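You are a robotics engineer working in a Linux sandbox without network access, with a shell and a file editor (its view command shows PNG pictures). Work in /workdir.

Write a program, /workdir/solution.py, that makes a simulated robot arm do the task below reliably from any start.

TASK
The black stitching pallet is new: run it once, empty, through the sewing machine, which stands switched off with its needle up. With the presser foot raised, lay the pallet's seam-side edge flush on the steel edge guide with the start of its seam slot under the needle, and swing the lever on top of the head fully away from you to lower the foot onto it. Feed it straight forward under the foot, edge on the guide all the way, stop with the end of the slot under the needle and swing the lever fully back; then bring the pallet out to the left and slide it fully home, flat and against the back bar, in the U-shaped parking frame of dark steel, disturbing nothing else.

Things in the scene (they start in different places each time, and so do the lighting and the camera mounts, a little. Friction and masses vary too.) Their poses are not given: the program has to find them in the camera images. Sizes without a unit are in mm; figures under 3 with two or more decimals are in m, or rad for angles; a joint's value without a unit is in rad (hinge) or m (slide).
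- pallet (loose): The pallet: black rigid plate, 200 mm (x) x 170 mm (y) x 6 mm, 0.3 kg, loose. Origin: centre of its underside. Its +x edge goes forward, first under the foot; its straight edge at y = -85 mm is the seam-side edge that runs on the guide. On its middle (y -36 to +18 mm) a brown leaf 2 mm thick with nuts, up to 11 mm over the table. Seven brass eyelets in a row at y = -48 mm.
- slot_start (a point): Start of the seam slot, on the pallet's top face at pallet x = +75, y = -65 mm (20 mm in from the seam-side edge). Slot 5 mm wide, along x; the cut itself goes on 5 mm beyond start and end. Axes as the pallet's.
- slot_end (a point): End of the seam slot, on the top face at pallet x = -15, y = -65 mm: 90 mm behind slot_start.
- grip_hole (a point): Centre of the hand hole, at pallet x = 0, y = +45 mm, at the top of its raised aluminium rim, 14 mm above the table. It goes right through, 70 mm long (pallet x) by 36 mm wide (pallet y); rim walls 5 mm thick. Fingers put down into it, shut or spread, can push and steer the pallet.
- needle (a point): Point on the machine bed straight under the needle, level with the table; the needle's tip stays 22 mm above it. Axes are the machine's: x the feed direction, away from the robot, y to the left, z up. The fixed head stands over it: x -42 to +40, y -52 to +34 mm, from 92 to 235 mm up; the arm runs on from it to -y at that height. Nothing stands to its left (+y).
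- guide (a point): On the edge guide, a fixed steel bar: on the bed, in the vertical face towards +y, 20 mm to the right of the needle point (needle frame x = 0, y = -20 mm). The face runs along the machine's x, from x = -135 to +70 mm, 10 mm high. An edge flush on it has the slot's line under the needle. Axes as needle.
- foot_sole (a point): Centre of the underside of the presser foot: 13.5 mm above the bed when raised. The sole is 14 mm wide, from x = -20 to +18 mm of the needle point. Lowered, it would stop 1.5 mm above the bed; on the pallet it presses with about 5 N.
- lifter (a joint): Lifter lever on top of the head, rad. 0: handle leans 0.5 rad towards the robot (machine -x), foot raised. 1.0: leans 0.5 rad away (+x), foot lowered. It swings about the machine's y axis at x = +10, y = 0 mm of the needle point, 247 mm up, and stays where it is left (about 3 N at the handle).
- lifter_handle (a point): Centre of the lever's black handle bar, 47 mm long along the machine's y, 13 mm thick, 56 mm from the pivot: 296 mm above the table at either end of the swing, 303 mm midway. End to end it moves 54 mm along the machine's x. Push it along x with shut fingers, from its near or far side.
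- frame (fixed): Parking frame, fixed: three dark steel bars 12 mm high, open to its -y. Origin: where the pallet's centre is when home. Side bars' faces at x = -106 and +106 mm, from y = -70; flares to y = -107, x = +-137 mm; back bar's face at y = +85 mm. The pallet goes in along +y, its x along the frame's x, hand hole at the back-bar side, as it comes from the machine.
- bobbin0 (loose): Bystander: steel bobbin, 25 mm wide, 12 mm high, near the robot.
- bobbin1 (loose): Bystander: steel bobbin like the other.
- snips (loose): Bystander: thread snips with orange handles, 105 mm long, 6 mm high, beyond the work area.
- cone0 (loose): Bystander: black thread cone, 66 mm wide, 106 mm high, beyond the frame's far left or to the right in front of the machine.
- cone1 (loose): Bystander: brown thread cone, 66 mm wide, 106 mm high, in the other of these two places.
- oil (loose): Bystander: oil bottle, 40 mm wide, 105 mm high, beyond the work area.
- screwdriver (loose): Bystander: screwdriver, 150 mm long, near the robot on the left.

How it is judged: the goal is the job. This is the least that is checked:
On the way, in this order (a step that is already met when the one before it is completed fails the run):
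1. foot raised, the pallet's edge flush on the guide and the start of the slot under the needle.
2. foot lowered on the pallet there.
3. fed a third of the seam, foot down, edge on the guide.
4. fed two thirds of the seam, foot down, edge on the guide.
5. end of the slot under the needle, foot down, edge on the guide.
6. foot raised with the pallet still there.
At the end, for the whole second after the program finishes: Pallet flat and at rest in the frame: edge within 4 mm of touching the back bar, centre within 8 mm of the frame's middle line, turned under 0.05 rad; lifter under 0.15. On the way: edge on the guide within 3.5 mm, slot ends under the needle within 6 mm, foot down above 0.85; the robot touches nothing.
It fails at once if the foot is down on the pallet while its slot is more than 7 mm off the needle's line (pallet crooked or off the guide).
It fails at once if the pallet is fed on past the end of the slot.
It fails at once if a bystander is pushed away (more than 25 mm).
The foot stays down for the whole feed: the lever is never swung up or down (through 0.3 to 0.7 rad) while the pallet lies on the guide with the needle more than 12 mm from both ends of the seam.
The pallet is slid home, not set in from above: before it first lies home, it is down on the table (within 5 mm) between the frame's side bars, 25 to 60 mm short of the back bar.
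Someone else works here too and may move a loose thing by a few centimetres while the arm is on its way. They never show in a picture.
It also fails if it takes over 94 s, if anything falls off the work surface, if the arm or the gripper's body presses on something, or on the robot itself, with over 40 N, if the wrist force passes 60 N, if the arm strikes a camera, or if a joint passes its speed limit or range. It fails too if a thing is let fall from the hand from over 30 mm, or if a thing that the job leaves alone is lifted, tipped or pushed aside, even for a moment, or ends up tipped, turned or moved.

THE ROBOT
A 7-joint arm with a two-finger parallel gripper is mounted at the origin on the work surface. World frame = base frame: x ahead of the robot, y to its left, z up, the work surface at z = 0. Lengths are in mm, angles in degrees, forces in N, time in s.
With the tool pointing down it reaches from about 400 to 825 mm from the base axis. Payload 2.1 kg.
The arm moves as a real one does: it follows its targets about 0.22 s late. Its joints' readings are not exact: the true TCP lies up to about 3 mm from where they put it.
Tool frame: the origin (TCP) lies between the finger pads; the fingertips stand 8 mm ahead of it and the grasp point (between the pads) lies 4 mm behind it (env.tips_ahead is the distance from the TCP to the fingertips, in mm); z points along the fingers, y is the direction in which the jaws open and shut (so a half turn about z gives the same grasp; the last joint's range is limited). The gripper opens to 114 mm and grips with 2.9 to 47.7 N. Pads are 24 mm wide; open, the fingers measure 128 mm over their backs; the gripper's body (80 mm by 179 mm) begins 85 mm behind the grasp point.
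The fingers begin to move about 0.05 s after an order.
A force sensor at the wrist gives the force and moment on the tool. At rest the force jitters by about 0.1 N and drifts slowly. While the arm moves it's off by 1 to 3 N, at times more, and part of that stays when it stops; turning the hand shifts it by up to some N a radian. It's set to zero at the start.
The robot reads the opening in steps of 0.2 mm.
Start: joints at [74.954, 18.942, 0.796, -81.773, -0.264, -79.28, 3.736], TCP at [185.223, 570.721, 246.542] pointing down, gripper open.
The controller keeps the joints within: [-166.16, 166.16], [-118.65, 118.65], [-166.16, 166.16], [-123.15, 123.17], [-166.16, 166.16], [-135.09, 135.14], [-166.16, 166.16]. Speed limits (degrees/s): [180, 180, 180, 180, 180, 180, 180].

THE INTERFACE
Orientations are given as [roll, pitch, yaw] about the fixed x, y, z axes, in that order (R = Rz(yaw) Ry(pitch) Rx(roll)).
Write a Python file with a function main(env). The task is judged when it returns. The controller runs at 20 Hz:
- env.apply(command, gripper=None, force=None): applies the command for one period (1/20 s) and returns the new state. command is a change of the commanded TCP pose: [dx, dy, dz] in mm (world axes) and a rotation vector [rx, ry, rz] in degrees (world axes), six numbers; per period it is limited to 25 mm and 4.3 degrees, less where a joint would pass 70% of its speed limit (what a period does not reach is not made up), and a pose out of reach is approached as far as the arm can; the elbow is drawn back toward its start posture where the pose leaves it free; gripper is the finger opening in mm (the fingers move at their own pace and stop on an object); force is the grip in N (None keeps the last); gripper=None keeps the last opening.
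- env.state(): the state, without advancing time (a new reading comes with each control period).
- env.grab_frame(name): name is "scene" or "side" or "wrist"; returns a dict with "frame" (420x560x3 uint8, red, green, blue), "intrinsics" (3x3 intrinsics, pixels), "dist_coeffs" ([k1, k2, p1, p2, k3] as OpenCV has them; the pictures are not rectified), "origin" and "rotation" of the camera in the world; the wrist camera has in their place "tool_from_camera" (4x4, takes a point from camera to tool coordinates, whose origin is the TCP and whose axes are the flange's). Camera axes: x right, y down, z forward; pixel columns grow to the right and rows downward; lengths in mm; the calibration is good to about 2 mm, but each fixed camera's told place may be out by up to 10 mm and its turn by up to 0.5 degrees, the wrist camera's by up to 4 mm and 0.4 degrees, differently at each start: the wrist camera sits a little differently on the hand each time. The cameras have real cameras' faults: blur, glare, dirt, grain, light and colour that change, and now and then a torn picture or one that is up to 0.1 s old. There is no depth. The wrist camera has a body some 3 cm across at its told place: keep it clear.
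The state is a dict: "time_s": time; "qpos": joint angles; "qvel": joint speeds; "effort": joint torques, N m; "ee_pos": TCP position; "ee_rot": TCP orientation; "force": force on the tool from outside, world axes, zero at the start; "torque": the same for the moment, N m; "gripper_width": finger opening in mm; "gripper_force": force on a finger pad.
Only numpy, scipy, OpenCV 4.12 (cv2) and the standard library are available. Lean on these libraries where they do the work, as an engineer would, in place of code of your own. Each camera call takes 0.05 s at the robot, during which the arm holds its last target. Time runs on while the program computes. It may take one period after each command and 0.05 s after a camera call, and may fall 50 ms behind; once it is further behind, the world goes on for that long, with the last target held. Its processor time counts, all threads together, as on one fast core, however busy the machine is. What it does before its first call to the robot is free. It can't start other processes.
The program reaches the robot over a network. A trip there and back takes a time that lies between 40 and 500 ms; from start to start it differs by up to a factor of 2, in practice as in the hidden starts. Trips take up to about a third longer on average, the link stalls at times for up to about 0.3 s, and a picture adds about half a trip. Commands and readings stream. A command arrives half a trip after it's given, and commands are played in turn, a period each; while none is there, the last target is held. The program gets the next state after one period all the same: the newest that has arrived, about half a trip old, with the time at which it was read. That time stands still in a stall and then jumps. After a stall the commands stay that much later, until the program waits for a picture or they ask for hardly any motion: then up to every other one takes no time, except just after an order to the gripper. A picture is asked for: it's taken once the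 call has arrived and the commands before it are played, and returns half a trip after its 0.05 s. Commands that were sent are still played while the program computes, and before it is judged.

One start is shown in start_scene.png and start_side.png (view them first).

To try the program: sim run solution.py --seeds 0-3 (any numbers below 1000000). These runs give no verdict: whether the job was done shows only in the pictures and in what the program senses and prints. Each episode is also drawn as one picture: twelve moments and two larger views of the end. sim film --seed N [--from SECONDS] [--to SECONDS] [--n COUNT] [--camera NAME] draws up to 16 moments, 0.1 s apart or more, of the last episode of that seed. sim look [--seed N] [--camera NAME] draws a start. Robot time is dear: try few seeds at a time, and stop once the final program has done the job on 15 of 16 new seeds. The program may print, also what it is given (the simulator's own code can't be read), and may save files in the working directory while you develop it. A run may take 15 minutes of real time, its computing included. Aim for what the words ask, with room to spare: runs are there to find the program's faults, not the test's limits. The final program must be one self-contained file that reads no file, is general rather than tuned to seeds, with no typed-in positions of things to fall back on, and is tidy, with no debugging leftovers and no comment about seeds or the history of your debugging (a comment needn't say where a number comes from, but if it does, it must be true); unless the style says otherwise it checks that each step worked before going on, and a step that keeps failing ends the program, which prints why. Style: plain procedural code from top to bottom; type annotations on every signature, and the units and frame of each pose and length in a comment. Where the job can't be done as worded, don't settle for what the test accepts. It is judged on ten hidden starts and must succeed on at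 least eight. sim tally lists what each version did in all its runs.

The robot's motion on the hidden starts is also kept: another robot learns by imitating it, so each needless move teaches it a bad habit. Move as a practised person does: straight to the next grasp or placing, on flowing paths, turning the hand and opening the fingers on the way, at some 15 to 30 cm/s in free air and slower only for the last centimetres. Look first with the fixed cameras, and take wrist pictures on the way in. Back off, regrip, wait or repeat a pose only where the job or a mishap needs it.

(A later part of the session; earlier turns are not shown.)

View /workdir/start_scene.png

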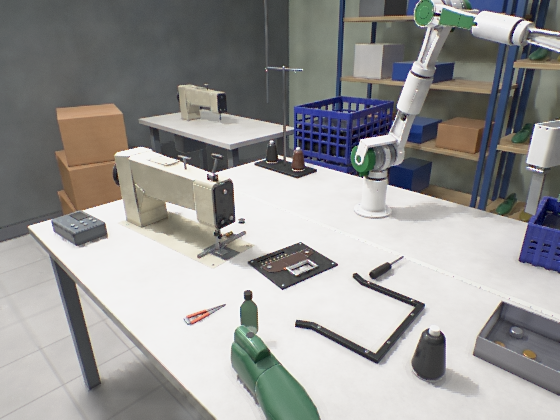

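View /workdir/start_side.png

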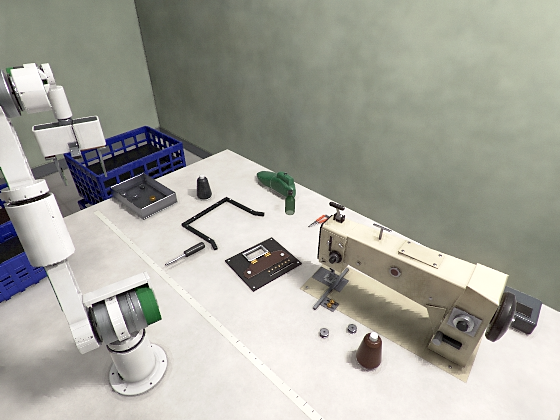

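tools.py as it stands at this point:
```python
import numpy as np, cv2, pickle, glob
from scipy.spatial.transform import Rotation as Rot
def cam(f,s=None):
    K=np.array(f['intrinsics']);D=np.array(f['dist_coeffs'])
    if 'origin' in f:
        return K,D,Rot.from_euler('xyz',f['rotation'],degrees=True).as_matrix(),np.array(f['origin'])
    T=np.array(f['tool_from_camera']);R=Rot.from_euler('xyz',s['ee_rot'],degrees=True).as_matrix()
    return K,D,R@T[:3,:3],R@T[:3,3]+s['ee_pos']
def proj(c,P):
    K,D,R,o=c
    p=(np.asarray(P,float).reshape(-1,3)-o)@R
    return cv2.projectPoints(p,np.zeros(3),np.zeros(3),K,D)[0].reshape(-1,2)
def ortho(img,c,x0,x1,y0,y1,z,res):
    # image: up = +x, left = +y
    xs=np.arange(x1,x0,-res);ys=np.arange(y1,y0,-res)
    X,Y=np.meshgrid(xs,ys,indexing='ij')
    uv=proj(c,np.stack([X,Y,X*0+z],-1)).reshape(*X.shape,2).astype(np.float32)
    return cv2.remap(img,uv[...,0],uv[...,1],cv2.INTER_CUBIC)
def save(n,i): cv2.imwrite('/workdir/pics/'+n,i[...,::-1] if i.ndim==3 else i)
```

```bash
cd /workdir; cat > percep.py <<'E'
"""Run the stitching pallet once through the sewing machine and park it.

Lengths are in mm, angles in rad, forces in N and times in s unless a comment says otherwise.
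A "flat pose" is [x, y, yaw] on the table; the world frame is the robot's base frame.
"""
from typing import Any

import cv2
import numpy as np
from scipy.linalg import block_diag
from scipy.ndimage import gaussian_filter1d, maximum_filter
from scipy.optimize import approx_fprime
from scipy.spatial.transform import Rotation

Array = np.ndarray
cv2.setNumThreads(1)

# ---------------------------------------------------------------- shapes

# The estimate is one vector with a covariance. Its parts:
PART = {
    "pallet": slice(0, 3), "machine": slice(3, 6), "frame": slice(6, 9),  # flat poses, world
    "scene": slice(9, 15), "side": slice(15, 21),  # error of the told camera pose: shift, turn; world
    "wrist": slice(21, 27),  # error of the told camera mount: shift, turn; tool frame
    "hand": slice(27, 33),  # error of the TCP reading for one picture: shift, turn; world
}
UNKNOWN_POSE = np.diag([50.0, 50.0, 0.3]) ** 2  # covariance of a flat pose not yet seen


def outline(corners: list, top: float, wall: float, sign: int) -> Array:
    """Edges along corners (x, y in mm, the body on their left) at height top (mm).

    wall (mm) is the height of the side face under them. sign is +1 if the outside is brighter,
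    -1 if darker, 0 if either. A row is: start (3), end (3), outward direction (3), wall, sign.
    """
    rows = []
    for (x0, y0), (x1, y1) in zip(corners, corners[1:]):
        outward = np.array([y1 - y0, x0 - x1, 0.0]) / np.hypot(x1 - x0, y1 - y0)
        rows.append([x0, y0, top, x1, y1, top, *outward, wall, sign])
    return np.array(rows)


def rectangle(x0: float, x1: float, y0: float, y1: float) -> list:
    """Closed anticlockwise corner list of a rectangle (mm, in the frame of its thing)."""
    return [(x0, y0), (x1, y0), (x1, y1), (x0, y1), (x0, y0)]


# Edges of each thing in its own frame, mm. Sizes the task does not give were measured in pictures.
EDGES = {
    "pallet": np.vstack([
        outline(rectangle(-100, 100, -85, 85), 6, 6, 1),  # plate
        outline(rectangle(-40, 40, 22, 68)[1:], 14, 8, -1),  # rim of the hand hole
    ]),
    "machine": np.vstack([
        outline([(89, -400), (89, 55), (30, 55)], 0, 0, 1),  # bed, far side
        outline([(-30, 55), (-89, 55), (-89, -10)], 0, 0, 1),  # bed, near corner
        outline([(-89, -80), (-89, -400)], 0, 0, 1),  # bed, near side
        outline([(30, -12), (30, 55), (-30, 55), (-30, -12)], 0, 0, 0),  # steel needle plate
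        outline([(-35, -20), (-135, -20), (-135, -32), (-115, -32)], 10, 10, 1),  # guide, near end
        outline([(-72, -32), (-35, -32)], 10, 10, 1),
        outline([(35, -32), (70, -32), (70, -20), (35, -20)], 10, 10, 1),  # guide, far end
    ]),
    "frame": np.vstack([
        outline([(-137, -107), (-106, -70), (-106, 85), (106, 85), (106, -70), (137, -107)], 12, 12, 1),
        outline([(122, -64), (122, 101), (-122, 101), (-122, -64)], 12, 12, 1),
    ]),
}
# Boxes that hide edges: lowest and highest corner, mm, in the frame of the thing named.
SOLIDS = [
    ("machine", (-46, -400, 88), (44, 40, 239)),  # head and arm
    ("machine", (-75, -35, 110), (-42, 25, 175)),  # tension knob
    ("machine", (-22, -12, 12), (30, 12, 92)),  # foot and needle bar
    ("machine", (-55, -420, 0), (55, -290, 130)),  # pillar
    ("pallet", (-105, -90, 0), (105, 90, 6)),
]


def finger_edges(opening: float) -> Array:
    """Edges of the two fingers as the wrist camera sees them (mm, tool frame), rows as in outline."""
    y = opening / 2
    one = np.array([
        [-12, y, 8, 10, y, 8, 0, -1, 0, 0, 1],  # tip of the pad
        [-12, y, 6, -12, y, -48, 0, -1, 0, 0, 1],  # side of the pad
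        [12, y + 5, 4, 12, y + 9, -68, 0, 1, 0, 0, 0],  # back of the finger
        [18, y + 3, -95, 18, y + 24, -95, 1, 0, 0, 0, 0],  # carriage
    ])
    return np.vstack([one, one * [1, -1, 1, 1, -1, 1, 1, -1, 1, 1, 1]])


def finger_corners(opening: float) -> Array:
    """Corners of a hull round the finger on the tool's +y side (mm, tool frame)."""
    y = opening / 2
    return np.array([[x, y + dy, z] for x in (-14, 14) for dy, z in ((-2, 10), (8, 10), (-2, -80), (13, -80))])


# ---------------------------------------------------------------- geometry

def turn(vector: Array) -> Array:
    """Rotation matrix of a rotation vector (rad)."""
    return cv2.Rodrigues(np.asarray(vector, float))[0]


def from_angles(angles: Array) -> Array:
    """Rotation matrix of the interface's [roll, pitch, yaw] (degrees)."""
    return Rotation.from_euler("xyz", angles, degrees=True).as_matrix()


def place(pose: Array, points: Any) -> Array:
    """Points (mm) given in the frame with flat pose `pose`, in the world frame."""
    return np.asarray(points, float) @ turn([0, 0, pose[2]]).T + [pose[0], pose[1], 0]


def local(pose: Array, points: Any) -> Array:
    """World points (mm) in the frame with flat pose `pose`."""
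    return (np.asarray(points, float) - [pose[0], pose[1], 0]) @ turn([0, 0, pose[2]])


def body_frame(view: dict, x: Array, name: str) -> tuple[Array, Array]:
    """Rotation and origin (mm, world) of a thing or the hand, by the estimate x."""
    part = x[PART[name]]
    if name == "hand":
        return turn(part[3:]) @ view["tool_rotation"], view["tcp"] + part[:3]
    return turn([0, 0, part[2]]), np.array([part[0], part[1], 0.0])


def camera_frame(view: dict, x: Array) -> tuple[Array, Array]:
    """Rotation and origin (mm, world) of the view's camera, by the estimate x."""
    error = x[PART[view["name"]]]
    rotation, origin = turn(error[3:]) @ view["rotation"], view["origin"] + error[:3]
    if view["name"] != "wrist":
        return rotation, origin
    tool_rotation, tcp = body_frame(view, x, "hand")
    return tool_rotation @ rotation, tool_rotation @ origin + tcp


def project(view: dict, x: Array, name: str, points: Array) -> Array:
    """Pixels of points (mm) given in the frame of the body `name`."""
    rotation, origin = body_frame(view, x, name)
    camera_rotation, camera_origin = camera_frame(view, x)
    rays = (points @ rotation.T + (origin - camera_origin)) @ (camera_rotation @ view["intrinsics"].T)
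    return rays[:, :2] / np.maximum(rays[:, 2:], 1.0)


# ---------------------------------------------------------------- seeing

def make_view(name: str, picture: dict, state: dict) -> dict:
    """A rectified picture with its told camera pose (mm; world, or tool frame for the wrist)."""
    intrinsics = np.array(picture["intrinsics"], float)
    image = np.asarray(picture["frame"])
    if np.any(picture["dist_coeffs"]):
        image = cv2.undistort(image, intrinsics, np.array(picture["dist_coeffs"], float))
    image = image.astype(np.float32)
    image /= np.median(image[:300:4, ::4].reshape(-1, 3), axis=0) + 1.0
    view = {"name": name, "image": image, "intrinsics": intrinsics, "clear": np.ones(image.shape[:2], np.uint8)}
    if name != "wrist":
        view.update(rotation=from_angles(picture["rotation"]), origin=np.array(picture["origin"], float))
        return view
    mount = np.array(picture["tool_from_camera"], float)
    view.update(rotation=mount[:3, :3], origin=mount[:3, 3], opening=state["gripper_width"],
                tool_rotation=from_angles(state["ee_rot"]), tcp=np.array(state["ee_pos"], float))
    return view


def mask_hand(view: dict, x: Array) -> None:
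    """Mark the pixels of a wrist view that the fingers and the gripper's body cover."""
    for side in (1, -1):
        corners = project(view, x, "hand", finger_corners(view["opening"]) * [1, side, 1])
        cv2.fillConvexPoly(view["clear"], cv2.convexHull(corners.astype(np.int32)), 0)
        carriage = project(view, x, "hand", np.array([[19, side * (view["opening"] / 2 + d), -94] for d in (0, 36)]))
        cv2.rectangle(view["clear"], carriage[0].astype(int), (int(carriage[1, 0]), 419), 0, -1)
    view["clear"][int(carriage[0, 1]) + 14:] = 0


def hidden(view: dict, x: Array, name: str, points: Array) -> Array:
    """Which points (mm, frame of `name`) lie behind the machine or under the pallet."""
    world = place(x[PART[name]], points)
    eye = camera_frame(view, x)[1]
    blocked = np.zeros(len(points), bool)
    for owner, low, high in SOLIDS:
        if owner == name == "pallet":
            continue
        start = local(x[PART[owner]], world)
        ray = local(x[PART[owner]], eye) - start + 1e-9
        a, b = (low - start) / ray, (high - start) / ray
        blocked |= np.maximum(np.minimum(a, b).max(axis=1), 0) <= np.minimum(np.maximum(a, b).min(axis=1), 1)
    return blocked


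def edge_samples(view: dict, x: Array, name: str) -> tuple[Array, Array, Array, Array]:
    """Visible points on a body's outline (mm, its frame), their pixels, outward pixel normals and signs."""
    edges = finger_edges(view["opening"]) if name == "hand" else EDGES[name].copy()
    if name != "hand":
        # Where the camera sees a side face, the outline is that face's lower edge.
        eye = local(x[PART[name]], camera_frame(view, x)[1])
        facing = np.sum((eye - edges[:, :3]) * edges[:, 6:9], axis=1) > 0
        edges[:, [2, 5]] -= (facing * edges[:, 9])[:, None]
    span = project(view, x, name, edges[:, 3:6]) - project(view, x, name, edges[:, :3])
    counts = np.clip(np.linalg.norm(span, axis=1) // 7, 1, 14).astype(int)
    share = np.concatenate([(np.arange(n) + 0.75) / (n + 0.5) for n in counts])[:, None]
    edges = np.repeat(edges, counts, axis=0)
    view["ids"] = np.repeat(np.arange(len(counts)), counts)  #DEV
    points = edges[:, :3] + share * (edges[:, 3:6] - edges[:, :3])
    pixels = project(view, x, name, points)
    along = project(view, x, name, points + 0.01 * (edges[:, 3:6] - edges[:, :3])) - pixels
    normals = along[:, ::-1] * [1, -1] / (np.linalg.norm(along, axis=1, keepdims=True) + 1e-9)
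    outward = project(view, x, name, points + edges[:, 6:9]) - pixels
    normals *= np.sign(np.sum(normals * outward, axis=1, keepdims=True))
    height, width = view["clear"].shape
    keep = np.all((pixels > 5) & (pixels < [width - 6, height - 6]), axis=1)
    if name != "hand":
        columns, rows = np.clip(pixels, 0, [width - 1, height - 1]).astype(int).T
        keep &= (view["clear"][rows, columns] > 0) & ~hidden(view, x, name, points)
    view["ids"] = view["ids"][keep]; view["scale"] = np.sum(normals * outward, axis=1)[keep]  #DEV
    return points[keep], pixels[keep], normals[keep], edges[keep, 10]


def edge_offsets(image: Array, pixels: Array, normals: Array, signs: Array, reach: int) -> Array:
    """Distance (pixels) along each normal to the picture's edge within reach; NaN where there is none."""
    steps = np.arange(-reach - 3, reach + 3.1, 0.5)
    across = np.arange(-2, 3)[:, None, None, None] * (normals[:, ::-1] * [1, -1])[None, :, None]
    grid = (pixels[:, None] + steps[:, None] * normals[:, None] + across).astype(np.float32)
    strips = cv2.remap(image, grid.reshape(-1, len(steps), 2), None, cv2.INTER_LINEAR, borderMode=cv2.BORDER_REPLICATE)
    profile = strips.reshape(5, len(pixels), len(steps), 3).mean(axis=0)
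    slope = 2 * gaussian_filter1d(profile, 1.5, axis=1, order=1)
    strength = np.where(signs[:, None] == 0, np.linalg.norm(slope, axis=2) / 3 ** 0.5, signs[:, None] * slope.mean(axis=2))
    left, middle, right = strength[:, 5:-7], strength[:, 6:-6], strength[:, 7:-5]
    steps = steps[6:-6]
    peaks = np.where((middle > left) & (middle >= right), middle, 0) * np.exp(-0.5 * (steps / reach) ** 2)
    at = np.arange(len(pixels)), peaks.argmax(axis=1)
    fraction = 0.5 * (right[at] - left[at]) / np.maximum(2 * middle[at] - left[at] - right[at], 1e-6)
    return np.where(peaks[at] > 0.012, steps[at[1]] + 0.5 * fraction, np.nan)


def fit_view(belief: dict, view: dict, x: Array, names: list, reaches: tuple) -> tuple[dict, dict]:
    """Update the belief from the edges of the bodies `names`, starting the search at the estimate x.

    Returns the new belief and, for each body, the share of its visible outline that fits the picture.
    """
    prior = np.linalg.inv(belief["cov"])
    for reach in reaches:
        samples = [edge_samples(view, x, name) for name in names]
        _, pixels, normals, signs = (np.concatenate(part) for part in zip(*samples))
        if not len(pixels):
            return belief, dict.fromkeys(names, 0.0)
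        offsets = edge_offsets(view["image"], pixels, normals, signs, reach)
        found = np.isfinite(offsets)
        offsets = np.where(found, offsets, 0.0)

        def across_edges(trial: Array) -> Array:
            moved = np.concatenate([project(view, trial, n, s[0]) for n, s in zip(names, samples)])
            return np.sum(moved * normals, axis=1)

        jacobian = approx_fprime(x, across_edges, 1e-5).reshape(len(pixels), -1)
        misfit = offsets
        for scale in np.geomspace(reach, 0.7, 6):  # reweighted least squares, Cauchy loss; pixels
            weights = found / (1 + (misfit / scale) ** 2) / 0.8 ** 2
            information = prior + jacobian.T @ (weights[:, None] * jacobian)
            step = np.linalg.solve(information, jacobian.T @ (weights * offsets) + prior @ (belief["x"] - x))
            misfit = offsets - jacobian @ step
        x = x + step
    fits = np.split(found & (np.abs(misfit) < 1.0), np.cumsum([len(s[0]) for s in samples])[:-1])
    shares = {name: fit.sum() / max(len(fit), 10) for name, fit in zip(names, fits)}
    return {"x": x, "cov": np.linalg.inv(information)}, shares


CELL = 4.0  # mm per cell of a top view


def edge_map(view: dict, x: Array, low: Array, high: Array) -> Array:
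    """Top view of the table from corner low to high (x, y; mm, world) as doubled-angle edge directions."""
    rotation, origin = camera_frame(view, x)
    fine = CELL / 2
    to_world = np.array([[fine, 0, low[0] - fine / 2 - origin[0]], [0, fine, low[1] - fine / 2 - origin[1]], [0, 0, 4 - origin[2]]])
    size = 2 * ((high - low) // CELL).astype(int)
    warp = (view["intrinsics"] @ rotation.T @ to_world, tuple(size))
    flags = cv2.INTER_LINEAR | cv2.WARP_INVERSE_MAP
    top = cv2.warpPerspective(view["image"], *warp, flags=flags, borderMode=cv2.BORDER_REPLICATE)
    top = cv2.GaussianBlur(cv2.resize(top, tuple(size // 2), interpolation=cv2.INTER_AREA), (0, 0), 0.7)
    clear = cv2.erode(cv2.warpPerspective(view["clear"], *warp, flags=flags)[::2, ::2], None)
    gx, gy = cv2.Sobel(top, -1, 1, 0) / 8, cv2.Sobel(top, -1, 0, 1) / 8
    gain = clear / ((gx * gx + gy * gy).mean(axis=2) + 0.03 ** 2)
    return np.dstack([(gx * gx - gy * gy).mean(axis=2) * gain, (2 * gx * gy).mean(axis=2) * gain]).astype(np.float32)


def edge_template(name: str, yaw: float) -> Array:
    """A thing's edges within 170 mm of its origin, turned by yaw (rad), drawn as in edge_map."""
    half = int(TEMPLATE_REACH / CELL)
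    template = np.zeros((2 * half + 1, 2 * half + 1, 2), np.float32)
    for edge in EDGES[name]:
        ends = place(np.array([0, 0, yaw]), [edge[:3], edge[3:6]])[:, :2] / CELL + half
        angle = 2 * (np.arctan2(edge[7], edge[6]) + yaw)
        cv2.line(template, *np.round(ends * 16).astype(int), (np.cos(angle), np.sin(angle)), 1, cv2.LINE_8, 4)
    return cv2.GaussianBlur(template, (0, 0), 0.7) / np.linalg.norm(template, axis=2).sum()


TEMPLATE_REACH = 172.0  # mm
YAWS = np.arange(-0.7, 0.71, 0.05)  # rad, world: the turns searched
TEMPLATES = {name: [edge_template(name, yaw) for yaw in YAWS] for name in EDGES}


def search(views: list, x: Array, name: str, low: Array, high: Array, yaws: Array) -> list:
    """Rough flat pose (world) of a thing as each view has it, between corners low and high (x, y; mm, world).

    yaws holds the indices into YAWS to try. The views must agree to within their calibration.
    """
    maps = [edge_map(view, x, low - TEMPLATE_REACH, high + TEMPLATE_REACH) for view in views]
    scores = [np.array([cv2.matchTemplate(m, TEMPLATES[name][i], cv2.TM_CCORR) for i in yaws]) for m in maps]
    slack = (3, 9, 9)  # cells: yaw, y, x
    joint = sum(maximum_filter(score, slack) for score in scores) if len(views) > 1 else scores[0]
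    near = maximum_filter(joint == joint.max(), slack)
    poses = []
    for score in scores:
        yaw, row, column = np.unravel_index(np.where(near, score, -1).argmax(), score.shape)
        poses.append(np.array([low[0] + CELL * column, low[1] + CELL * row, YAWS[yaws[yaw]]]))
    return poses


def forget(belief: dict, name: str, mean: Array, cov: Array) -> dict:
    """The belief with one part replaced by a new mean and covariance."""
    x, total = belief["x"].copy(), belief["cov"].copy()
    part = PART[name]
    total[part, :] = total[:, part] = 0
    x[part], total[part, part] = mean, cov
    return {"x": x, "cov": total}


def first_belief() -> dict:
    """What is known before any picture: only how far the calibrations may be out."""
    def spread(shift: float, angle: float) -> Array:  # mm, degrees
        return np.diag([shift] * 3 + [np.radians(angle)] * 3) ** 2
    cov = block_diag(*[UNKNOWN_POSE] * 3, spread(5, 0.25), spread(5, 0.25), spread(2, 0.2), spread(1, 0.1))
    return {"x": np.zeros(len(cov)), "cov": cov}


def fit_fixed(belief: dict, views: list) -> tuple[dict, dict]:
    """Find all three things in the fixed cameras' views; returns the belief and each thing's best fit share."""
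    low, high = np.array([300.0, -500.0]), np.array([820.0, 600.0])  # mm, world: the table within reach
    rough = {name: search(views, belief["x"], name, low, high, np.arange(len(YAWS))) for name in EDGES}
    for name in EDGES:
        belief = forget(belief, name, np.mean(rough[name], axis=0), UNKNOWN_POSE)
    best = dict.fromkeys(EDGES, 0.0)
    for i, view in enumerate(views):
        start = belief["x"].copy()
        start[PART[view["name"]]] = 0
        for name in EDGES:
            start[PART[name]] = rough[name][i]
        belief, shares = fit_view(belief, view, start, list(EDGES), (3, 2, 2))
        best = {name: max(best[name], shares[name]) for name in EDGES}
    return belief, best


def fit_wrist(belief: dict, view: dict, twist: Array, may_have_moved: bool) -> tuple[dict, dict]:
    """Update from a wrist view taken while the hand moved at twist (mm/s, rad/s; world)."""
    reading = np.diag([0.5, 0.5, 1.5, 0.003, 0.003, 0.0015]) ** 2  # mm, rad
    belief = forget(belief, "hand", -0.04 * twist, reading + np.outer(twist, twist) * 0.04 ** 2)
    mask_hand(view, belief["x"])
    pallet = belief["x"][PART["pallet"]]
    if may_have_moved:
        yaws = np.flatnonzero(np.abs(YAWS - pallet[2]) < 0.33)
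        pallet = search([view], belief["x"], "pallet", pallet[:2] - 72, pallet[:2] + 72, yaws)[0]
    belief = forget(belief, "pallet", pallet, UNKNOWN_POSE)
    return fit_view(belief, view, belief["x"], list(EDGES), (6, 3, 2))
E
cat > dev.py <<'E'
from tools import save
import percep as S, numpy as np, cv2, pickle, glob, time, collections
np.set_printoptions(precision=3,suppress=True,linewidth=200)
def draw(view,x,names,Z=2):
    im=cv2.resize((255*np.clip(view['image']/1.4,0,1)**.8).astype(np.uint8),None,fx=Z,fy=Z,interpolation=cv2.INTER_CUBIC)
    for n in names:
        p,px,nr,sg=S.edge_samples(view,x,n)
        if not len(p): continue
        o=S.edge_offsets(view['image'],px,nr,sg,2)
        for u,oo in zip(px,o):
            cv2.circle(im,(int((u[0]+.5)*Z),int((u[1]+.5)*Z)),1,(0,255,0) if abs(oo)<1 else (255,0,0),-1)
    return im
stats=collections.defaultdict(list)
def stat(view,x,names):
    for n in names:
        p,px,nr,sg=S.edge_samples(view,x,n)
        if not len(p): continue
        o=S.edge_offsets(view['image'],px,nr,sg,4)/view['scale']
        for i in set(view['ids']):
            v=o[view['ids']==i];v=v[np.isfinite(v)]
            if len(v): stats[(n,int(i),view['name'])].append(np.median(v))
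def report():
    for k in sorted(stats):
        v=np.array(stats[k]);e=S.finger_edges(0)[k[1]] if k[0]=='hand' else S.EDGES[k[0]][k[1]]
        print(k,e[:6].round(1).tolist(),len(v),'med %.2f mad %.2f'%(np.median(v),np.median(abs(v-np.median(v)))))
E
cat > t1.py <<'E'
from dev import *
ims=[];M=[]
for p in sorted(glob.glob('data/p0*'))+sorted(glob.glob('data/p2*')):
    d=pickle.load(open(p,'rb'));t=time.process_time()
    V=[S.make_view(c,d[c],d['s']) for c in ('scene','side')]
    b,sh=S.fit_fixed(S.first_belief(),V)
    t1=time.process_time()
    w=S.make_view('wrist',d['wrist'],d['s']);b,s2=S.fit_view(b,w,b['x'],['hand'],(10,5,3,2))
    print(p,b['x'][:9],{k:round(float(v),2) for k,v in {**sh,**s2}.items()},b['x'][21:24],np.degrees(b['x'][24:27]),'%.2f %.2f'%(t1-t,time.process_time()-t1))
    stat(w,b['x'],['hand']);M.append(b['x'][21:27])
    for v in V: stat(v,b['x'],S.EDGES)
    ims.append(np.hstack([draw(V[0],b['x'],S.EDGES)[360:760,200:900],draw(V[1],b['x'],S.EDGES)[360:760,340:1000],draw(w,b['x'],['hand'])[360:760,300:1100]]))
    for f,s in d.get('pics',[]):
        t=time.process_time();w=S.make_view('wrist',f,s);b,sh=S.fit_wrist(b,w,np.zeros(6),True)
        print('   ',b['x'][:9],{k:round(float(v),2) for k,v in sh.items()},b['x'][21:24],b['x'][27:30],'%.2f'%(time.process_time()-t));stat(w,b['x'],list(S.EDGES)+['hand'])
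print(np.mean(M,0),np.std(M,0));report()
save('o.png',np.vstack(ims[:4]));save('o2.png',np.vstack(ims[4:8]))
E
OMP_NUM_THREADS=1 python3 t1.py
```

View /workdir/pics/o.png

```text
data/p0_0_1115.pkl [ 511.963   42.989    0.15   598.67  -190.024   -0.164  546.366  346.164   -0.16 ] {'pallet': 0.88, 'machine': 0.93, 'frame': 0.65, 'hand': 0.8} [-0.715 -1.07   0.843] [-0.11  -0.003  0.176] 1.08 0.01
data/p0_0_1116.pkl [ 495.215   31.112   -0.057  597.65  -154.276    0.138  542.473  323.305    0.009] {'pallet': 1.0, 'machine': 1.0, 'frame': 0.97, 'hand': 0.75} [-0.701  2.071 -0.543] [-0.11  -0.007  0.045] 1.16 0.01
data/p0_2_1444.pkl [ 482.639   25.875   -0.022  607.22  -177.154   -0.094  560.421  352.494    0.145] {'pallet': 0.97, 'machine': 1.0, 'frame': 0.97, 'hand': 0.85} [ 0.018 -0.351 -0.742] [ 0.162  0.003 -0.16 ] 1.08 0.01
data/p0_2_1445.pkl [ 487.589   32.697   -0.211  576.178 -190.658    0.024  567.526  327.338    0.02 ] {'pallet': 0.87, 'machine': 0.94, 'frame': 0.73, 'hand': 0.89} [-2.508 -0.297  1.043] [-0.151 -0.04   0.237] 1.03 0.01
data/p0_2_1446.pkl [ 506.296   39.154   -0.204  619.944 -166.115   -0.137  557.446  360.314   -0.003] {'pallet': 1.0, 'machine': 1.0, 'frame': 0.94, 'hand': 0.74} [-3.225 -0.327  5.445] [-0.192 -0.129  0.296] 1.00 0.01
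data/p0_2_1447.pkl [ 483.331   45.235    0.228  619.376 -177.742   -0.089  546.349  353.188    0.123] {'pallet': 0.88, 'machine': 0.94, 'frame': 0.88, 'hand': 0.66} [-4.589 -1.199  5.992] [ 0.117 -0.151  0.   ] 0.94 0.01
data/p0_6_2105.pkl [ 531.429   42.737   -0.107  602.456 -178.595   -0.042  552.144  332.327    0.114] {'pallet': 0.97, 'machine': 0.96, 'frame': 1.0, 'hand': 0.77} [-2.128 -1.386  1.884] [-0.052 -0.041  0.147] 1.00 0.01
data/p0_6_2108.pkl [ 488.768   51.841    0.21   598.689 -146.913   -0.09   550.344  343.116   -0.065] {'pallet': 0.96, 'machine': 0.97, 'frame': 0.97, 'hand': 0.8} [-2.319  0.778  0.17 ] [-0.11  -0.054  0.159] 1.10 0.01
data/p2_3528.pkl [ 511.963   42.989    0.15   598.67  -190.024   -0.164  546.366  346.164   -0.16 ] {'pallet': 0.88, 'machine': 0.93, 'frame': 0.65, 'hand': 0.8} [-0.715 -1.07   0.843] [-0.11  -0.003  0.176] 1.04 0.01
    [ 521.718   44.453    0.146  603.891 -190.829   -0.16   547.688  343.33    -0.16 ] {'pallet': 0.98, 'machine': 0.86, 'frame': 0.2} [-0.599 -0.614  0.807] [-0.033  0.024  1.549] 0.04
    [ 521.504   45.037    0.148  604.413 -190.01    -0.157  547.693  343.666   -0.159] {'pallet': 0.77, 'machine': 0.81, 'frame': 0.0} [-0.633 -0.706  0.781] [-0.075 -0.067  1.771] 0.04
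    [ 521.43    44.826    0.148  605.889 -189.23    -0.156  548.214  343.937   -0.159] {'pallet': 0.77, 'machine': 0.69, 'frame': 0.0} [-0.65  -1.06   0.778] [-0.613 -0.239  0.295] 0.04
    [ 520.934   44.036    0.143  606.049 -189.038   -0.156  548.281  344.058   -0.159] {'pallet': 0.85, 'machine': 0.61, 'frame': 0.0} [-0.693 -1.146  0.765] [-0.108 -0.071  0.545] 0.04
    [ 521.318   43.036    0.148  606.036 -189.058   -0.157  548.334  344.058   -0.159] {'pallet': 0.89, 'machine': 0.89, 'frame': 0.0} [-0.672 -1.293  0.761] [ 0.145 -0.038  0.141] 0.04
    [ 522.457   42.41     0.149  606.341 -188.617   -0.155  548.312  344.265   -0.159] {'pallet': 0.63, 'machine': 0.66, 'frame': 0.0} [-0.686 -1.341  0.711] [-0.427 -0.267 -1.34 ] 0.04
data/p2_3529.pkl [ 487.589   32.697   -0.211  576.178 -190.658    0.024  567.526  327.338    0.02 ] {'pallet': 0.87, 'machine': 0.94, 'frame': 0.73, 'hand': 0.89} [-2.508 -0.297  1.043] [-0.151 -0.04   0.237] 0.99 0.01
    [ 473.769   52.687   -0.217  573.244 -191.746    0.024  564.761  327.038    0.017] {'pallet': 0.91, 'machine': 0.73, 'frame': 0.23} [-2.579 -0.346  1.039] [0.039 0.016 0.68 ] 0.04
    [ 473.269   52.935   -0.216  571.876 -191.171    0.023  564.135  327.192    0.017] {'pallet': 1.0, 'machine': 0.79, 'frame': 0.0} [-2.642 -0.273  1.026] [ 0.215 -0.036  1.187] 0.04
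    [ 471.451   53.532   -0.209  574.12  -191.011    0.025  565.253  327.716    0.017] {'pallet': 0.66, 'machine': 0.52, 'frame': 0.0} [-2.394 -0.672  1.002] [-0.897 -0.234 -0.899] 0.04
    [ 472.288   51.867   -0.219  574.308 -191.066    0.025  565.273  327.642    0.017] {'pallet': 0.86, 'machine': 0.59, 'frame': 0.0} [-2.498 -0.503  1.02 ] [-0.334  0.116  0.203] 0.04
    [ 474.37    51.555   -0.215  574.282 -191.119    0.023  565.454  327.844    0.016] {'pallet': 0.94, 'machine': 0.8, 'frame': 0.0} [-2.549 -0.767  1.007] [0.289 0.083 0.531] 0.04
    [ 472.6     48.334   -0.215  574.126 -191.413    0.023  565.333  327.528    0.016] {'pallet': 0.92, 'machine': 0.5, 'frame': 0.0} [-2.537 -0.516  1.073] [-0.065  0.166 -2.917] 0.04
[-1.939 -0.315  1.598 -0.001 -0.001  0.002] [1.337 0.998 2.192 0.002 0.001 0.002]
('frame', 0, 'scene') [-137.0, -107.0, 12.0, -106.0, -70.0, 12.0] 10 med -2.61 mad 6.00
('frame', 0, 'side') [-137.0, -107.0, 12.0, -106.0, -70.0, 12.0] 10 med 2.36 mad 1.83
('frame', 0, 'wrist') [-137.0, -107.0, 12.0, -106.0, -70.0, 12.0] 2 med -0.29 mad 0.27
('frame', 1, 'scene') [-106.0, -70.0, 12.0, -106.0, 85.0, 12.0] 10 med -0.82 mad 0.42
('frame', 1, 'side') [-106.0, -70.0, 12.0, -106.0, 85.0, 12.0] 10 med -3.34 mad 2.32
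('frame', 2, 'scene') [-106.0, 85.0, 12.0, 106.0, 85.0, 12.0] 10 med -2.53 mad 0.46
('frame', 2, 'side') [-106.0, 85.0, 12.0, 106.0, 85.0, 12.0] 10 med -1.95 mad 0.82
('frame', 3, 'scene') [106.0, 85.0, 12.0, 106.0, -70.0, 12.0] 10 med -1.27 mad 0.29
('frame', 3, 'side') [106.0, 85.0, 12.0, 106.0, -70.0, 12.0] 10 med 0.72 mad 2.71
('frame', 4, 'scene') [106.0, -70.0, 12.0, 137.0, -107.0, 12.0] 10 med 6.20 mad 2.08
('frame', 4, 'side') [106.0, -70.0, 12.0, 137.0, -107.0, 12.0] 10 med 6.25 mad 2.51
('frame', 4, 'wrist') [106.0, -70.0, 12.0, 137.0, -107.0, 12.0] 1 med 1.36 mad 0.00
('frame', 5, 'scene') [122.0, -64.0, 12.0, 122.0, 101.0, 12.0] 10 med -1.25 mad 0.13
('frame', 5, 'side') [122.0, -64.0, 12.0, 122.0, 101.0, 12.0] 10 med -4.36 mad 2.22
('frame', 6, 'scene') [122.0, 101.0, 12.0, -122.0, 101.0, 12.0] 10 med -0.79 mad 0.11
('frame', 6, 'side') [122.0, 101.0, 12.0, -122.0, 101.0, 12.0] 10 med -1.74 mad 0.58
('frame', 7, 'scene') [-122.0, 101.0, 12.0, -122.0, -64.0, 12.0] 10 med 5.40 mad 7.60
('frame', 7, 'side') [-122.0, 101.0, 12.0, -122.0, -64.0, 12.0] 10 med -0.01 mad 2.31
('hand', 0, 'wrist') [-12.0, 0.0, 8.0, 10.0, 0.0, 8.0] 22 med -0.33 mad 0.22
('hand', 1, 'wrist') [-12.0, 0.0, 6.0, -12.0, 0.0, -48.0] 22 med -0.01 mad 0.15
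('hand', 2, 'wrist') [12.0, 5.0, 4.0, 12.0, 9.0, -68.0] 22 med 0.01 mad 0.10
('hand', 3, 'wrist') [18.0, 3.0, -95.0, 18.0, 24.0, -95.0] 22 med 0.03 mad 0.03
('hand', 4, 'wrist') [-12.0, -0.0, 8.0, 10.0, -0.0, 8.0] 22 med -0.37 mad 0.33
('hand', 5, 'wrist') [-12.0, -0.0, 6.0, -12.0, -0.0, -48.0] 22 med 0.71 mad 0.23
('hand', 6, 'wrist') [12.0, -5.0, 4.0, 12.0, -9.0, -68.0] 22 med 0.79 mad 0.40
('hand', 7, 'wrist') [18.0, -3.0, -95.0, 18.0, -24.0, -95.0] 22 med 0.00 mad 0.16
('machine', 0, 'scene') [89.0, -400.0, 0.0, 89.0, 55.0, 0.0] 10 med -0.12 mad 0.21
('machine', 0, 'wrist') [89.0, -400.0, 0.0, 89.0, 55.0, 0.0] 9 med -0.28 mad 0.87
('machine', 1, 'scene') [89.0, 55.0, 0.0, 30.0, 55.0, 0.0] 10 med 0.59 mad 0.44
('machine', 1, 'wrist') [89.0, 55.0, 0.0, 30.0, 55.0, 0.0] 10 med 0.70 mad 0.78
('machine', 2, 'scene') [-30.0, 55.0, 0.0, -89.0, 55.0, 0.0] 10 med -0.17 mad 0.62
('machine', 2, 'side') [-30.0, 55.0, 0.0, -89.0, 55.0, 0.0] 10 med 0.23 mad 0.30
('machine', 2, 'wrist') [-30.0, 55.0, 0.0, -89.0, 55.0, 0.0] 12 med 0.26 mad 0.41
('machine', 3, 'scene') [-89.0, 55.0, 0.0, -89.0, -10.0, 0.0] 10 med 3.62 mad 0.83
('machine', 3, 'side') [-89.0, 55.0, 0.0, -89.0, -10.0, 0.0] 10 med 1.35 mad 1.18
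('machine', 3, 'wrist') [-89.0, 55.0, 0.0, -89.0, -10.0, 0.0] 11 med 1.93 mad 0.47
('machine', 4, 'scene') [-89.0, -80.0, 0.0, -89.0, -400.0, 0.0] 3 med 2.86 mad 0.00
('machine', 4, 'side') [-89.0, -80.0, 0.0, -89.0, -400.0, 0.0] 10 med 0.56 mad 0.08
('machine', 4, 'wrist') [-89.0, -80.0, 0.0, -89.0, -400.0, 0.0] 4 med 0.11 mad 0.42
('machine', 5, 'scene') [30.0, -12.0, 0.0, 30.0, 55.0, 0.0] 10 med 2.66 mad 0.97
('machine', 5, 'wrist') [30.0, -12.0, 0.0, 30.0, 55.0, 0.0] 8 med 4.44 mad 1.64
('machine', 6, 'scene') [30.0, 55.0, 0.0, -30.0, 55.0, 0.0] 10 med -4.08 mad 1.55
('machine', 6, 'side') [30.0, 55.0, 0.0, -30.0, 55.0, 0.0] 10 med -1.10 mad 0.64
('machine', 6, 'wrist') [30.0, 55.0, 0.0, -30.0, 55.0, 0.0] 11 med -1.99 mad 1.04
('machine', 7, 'scene') [-30.0, 55.0, 0.0, -30.0, -12.0, 0.0] 10 med -0.62 mad 0.67
('machine', 7, 'side') [-30.0, 55.0, 0.0, -30.0, -12.0, 0.0] 10 med -7.63 mad 1.22
('machine', 7, 'wrist') [-30.0, 55.0, 0.0, -30.0, -12.0, 0.0] 10 med -2.18 mad 1.09
('machine', 8, 'scene') [-35.0, -20.0, 10.0, -135.0, -20.0, 10.0] 10 med -0.06 mad 0.21
('machine', 8, 'side') [-35.0, -20.0, 10.0, -135.0, -20.0, 10.0] 10 med -1.09 mad 1.45
('machine', 8, 'wrist') [-35.0, -20.0, 10.0, -135.0, -20.0, 10.0] 11 med -0.11 mad 1.10
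('machine', 9, 'scene') [-135.0, -20.0, 10.0, -135.0, -32.0, 10.0] 10 med -4.66 mad 0.85
('machine', 9, 'side') [-135.0, -20.0, 10.0, -135.0, -32.0, 10.0] 10 med -4.39 mad 1.08
('machine', 9, 'wrist') [-135.0, -20.0, 10.0, -135.0, -32.0, 10.0] 6 med -2.47 mad 1.14
('machine', 10, 'scene') [-135.0, -32.0, 10.0, -115.0, -32.0, 10.0] 10 med -1.48 mad 1.36
('machine', 10, 'side') [-135.0, -32.0, 10.0, -115.0, -32.0, 10.0] 10 med -0.49 mad 1.04
('machine', 10, 'wrist') [-135.0, -32.0, 10.0, -115.0, -32.0, 10.0] 9 med -1.10 mad 0.68
('machine', 11, 'scene') [-72.0, -32.0, 10.0, -35.0, -32.0, 10.0] 7 med -13.53 mad 2.79
('machine', 11, 'side') [-72.0, -32.0, 10.0, -35.0, -32.0, 10.0] 10 med -0.34 mad 0.71
('machine', 11, 'wrist') [-72.0, -32.0, 10.0, -35.0, -32.0, 10.0] 7 med 0.76 mad 1.52
('machine', 12, 'scene') [35.0, -32.0, 10.0, 70.0, -32.0, 10.0] 10 med -3.86 mad 2.14
('machine', 12, 'wrist') [35.0, -32.0, 10.0, 70.0, -32.0, 10.0] 2 med -2.77 mad 0.12
('machine', 13, 'scene') [70.0, -32.0, 10.0, 70.0, -20.0, 10.0] 10 med 1.95 mad 0.29
('machine', 13, 'wrist') [70.0, -32.0, 10.0, 70.0, -20.0, 10.0] 3 med 2.78 mad 0.96
('machine', 14, 'scene') [70.0, -20.0, 10.0, 35.0, -20.0, 10.0] 10 med 1.30 mad 0.84
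('machine', 14, 'wrist') [70.0, -20.0, 10.0, 35.0, -20.0, 10.0] 3 med 0.50 mad 0.77
('pallet', 0, 'scene') [-100.0, -85.0, 6.0, 100.0, -85.0, 6.0] 10 med -0.77 mad 0.61
('pallet', 0, 'side') [-100.0, -85.0, 6.0, 100.0, -85.0, 6.0] 10 med -0.17 mad 0.17
('pallet', 0, 'wrist') [-100.0, -85.0, 6.0, 100.0, -85.0, 6.0] 12 med 0.29 mad 0.59
('pallet', 1, 'scene') [100.0, -85.0, 6.0, 100.0, 85.0, 6.0] 10 med -0.48 mad 0.68
('pallet', 1, 'side') [100.0, -85.0, 6.0, 100.0, 85.0, 6.0] 10 med 2.05 mad 2.22
('pallet', 1, 'wrist') [100.0, -85.0, 6.0, 100.0, 85.0, 6.0] 12 med -0.25 mad 0.14
('pallet', 2, 'scene') [100.0, 85.0, 6.0, -100.0, 85.0, 6.0] 10 med -0.12 mad 0.19
('pallet', 2, 'side') [100.0, 85.0, 6.0, -100.0, 85.0, 6.0] 10 med -0.08 mad 0.72
('pallet', 2, 'wrist') [100.0, 85.0, 6.0, -100.0, 85.0, 6.0] 10 med -0.01 mad 0.19
('pallet', 3, 'scene') [-100.0, 85.0, 6.0, -100.0, -85.0, 6.0] 10 med 0.93 mad 0.82
('pallet', 3, 'side') [-100.0, 85.0, 6.0, -100.0, -85.0, 6.0] 10 med -1.65 mad 1.94
('pallet', 3, 'wrist') [-100.0, 85.0, 6.0, -100.0, -85.0, 6.0] 11 med -0.13 mad 0.10
('pallet', 4, 'scene') [40.0, 22.0, 14.0, 40.0, 68.0, 14.0] 10 med -8.51 mad 1.04
('pallet', 4, 'side') [40.0, 22.0, 14.0, 40.0, 68.0, 14.0] 10 med 4.48 mad 2.25
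('pallet', 4, 'wrist') [40.0, 22.0, 14.0, 40.0, 68.0, 14.0] 12 med 0.26 mad 0.46
('pallet', 5, 'scene') [40.0, 68.0, 14.0, -40.0, 68.0, 14.0] 10 med -7.42 mad 2.59
('pallet', 5, 'side') [40.0, 68.0, 14.0, -40.0, 68.0, 14.0] 10 med 0.69 mad 0.85
('pallet', 5, 'wrist') [40.0, 68.0, 14.0, -40.0, 68.0, 14.0] 10 med 0.53 mad 0.23
('pallet', 6, 'scene') [-40.0, 68.0, 14.0, -40.0, 22.0, 14.0] 10 med 2.05 mad 0.82
('pallet', 6, 'side') [-40.0, 68.0, 14.0, -40.0, 22.0, 14.0] 10 med -7.49 mad 3.09
('pallet', 6, 'wrist') [-40.0, 68.0, 14.0, -40.0, 22.0, 14.0] 11 med 0.21 mad 0.10
```

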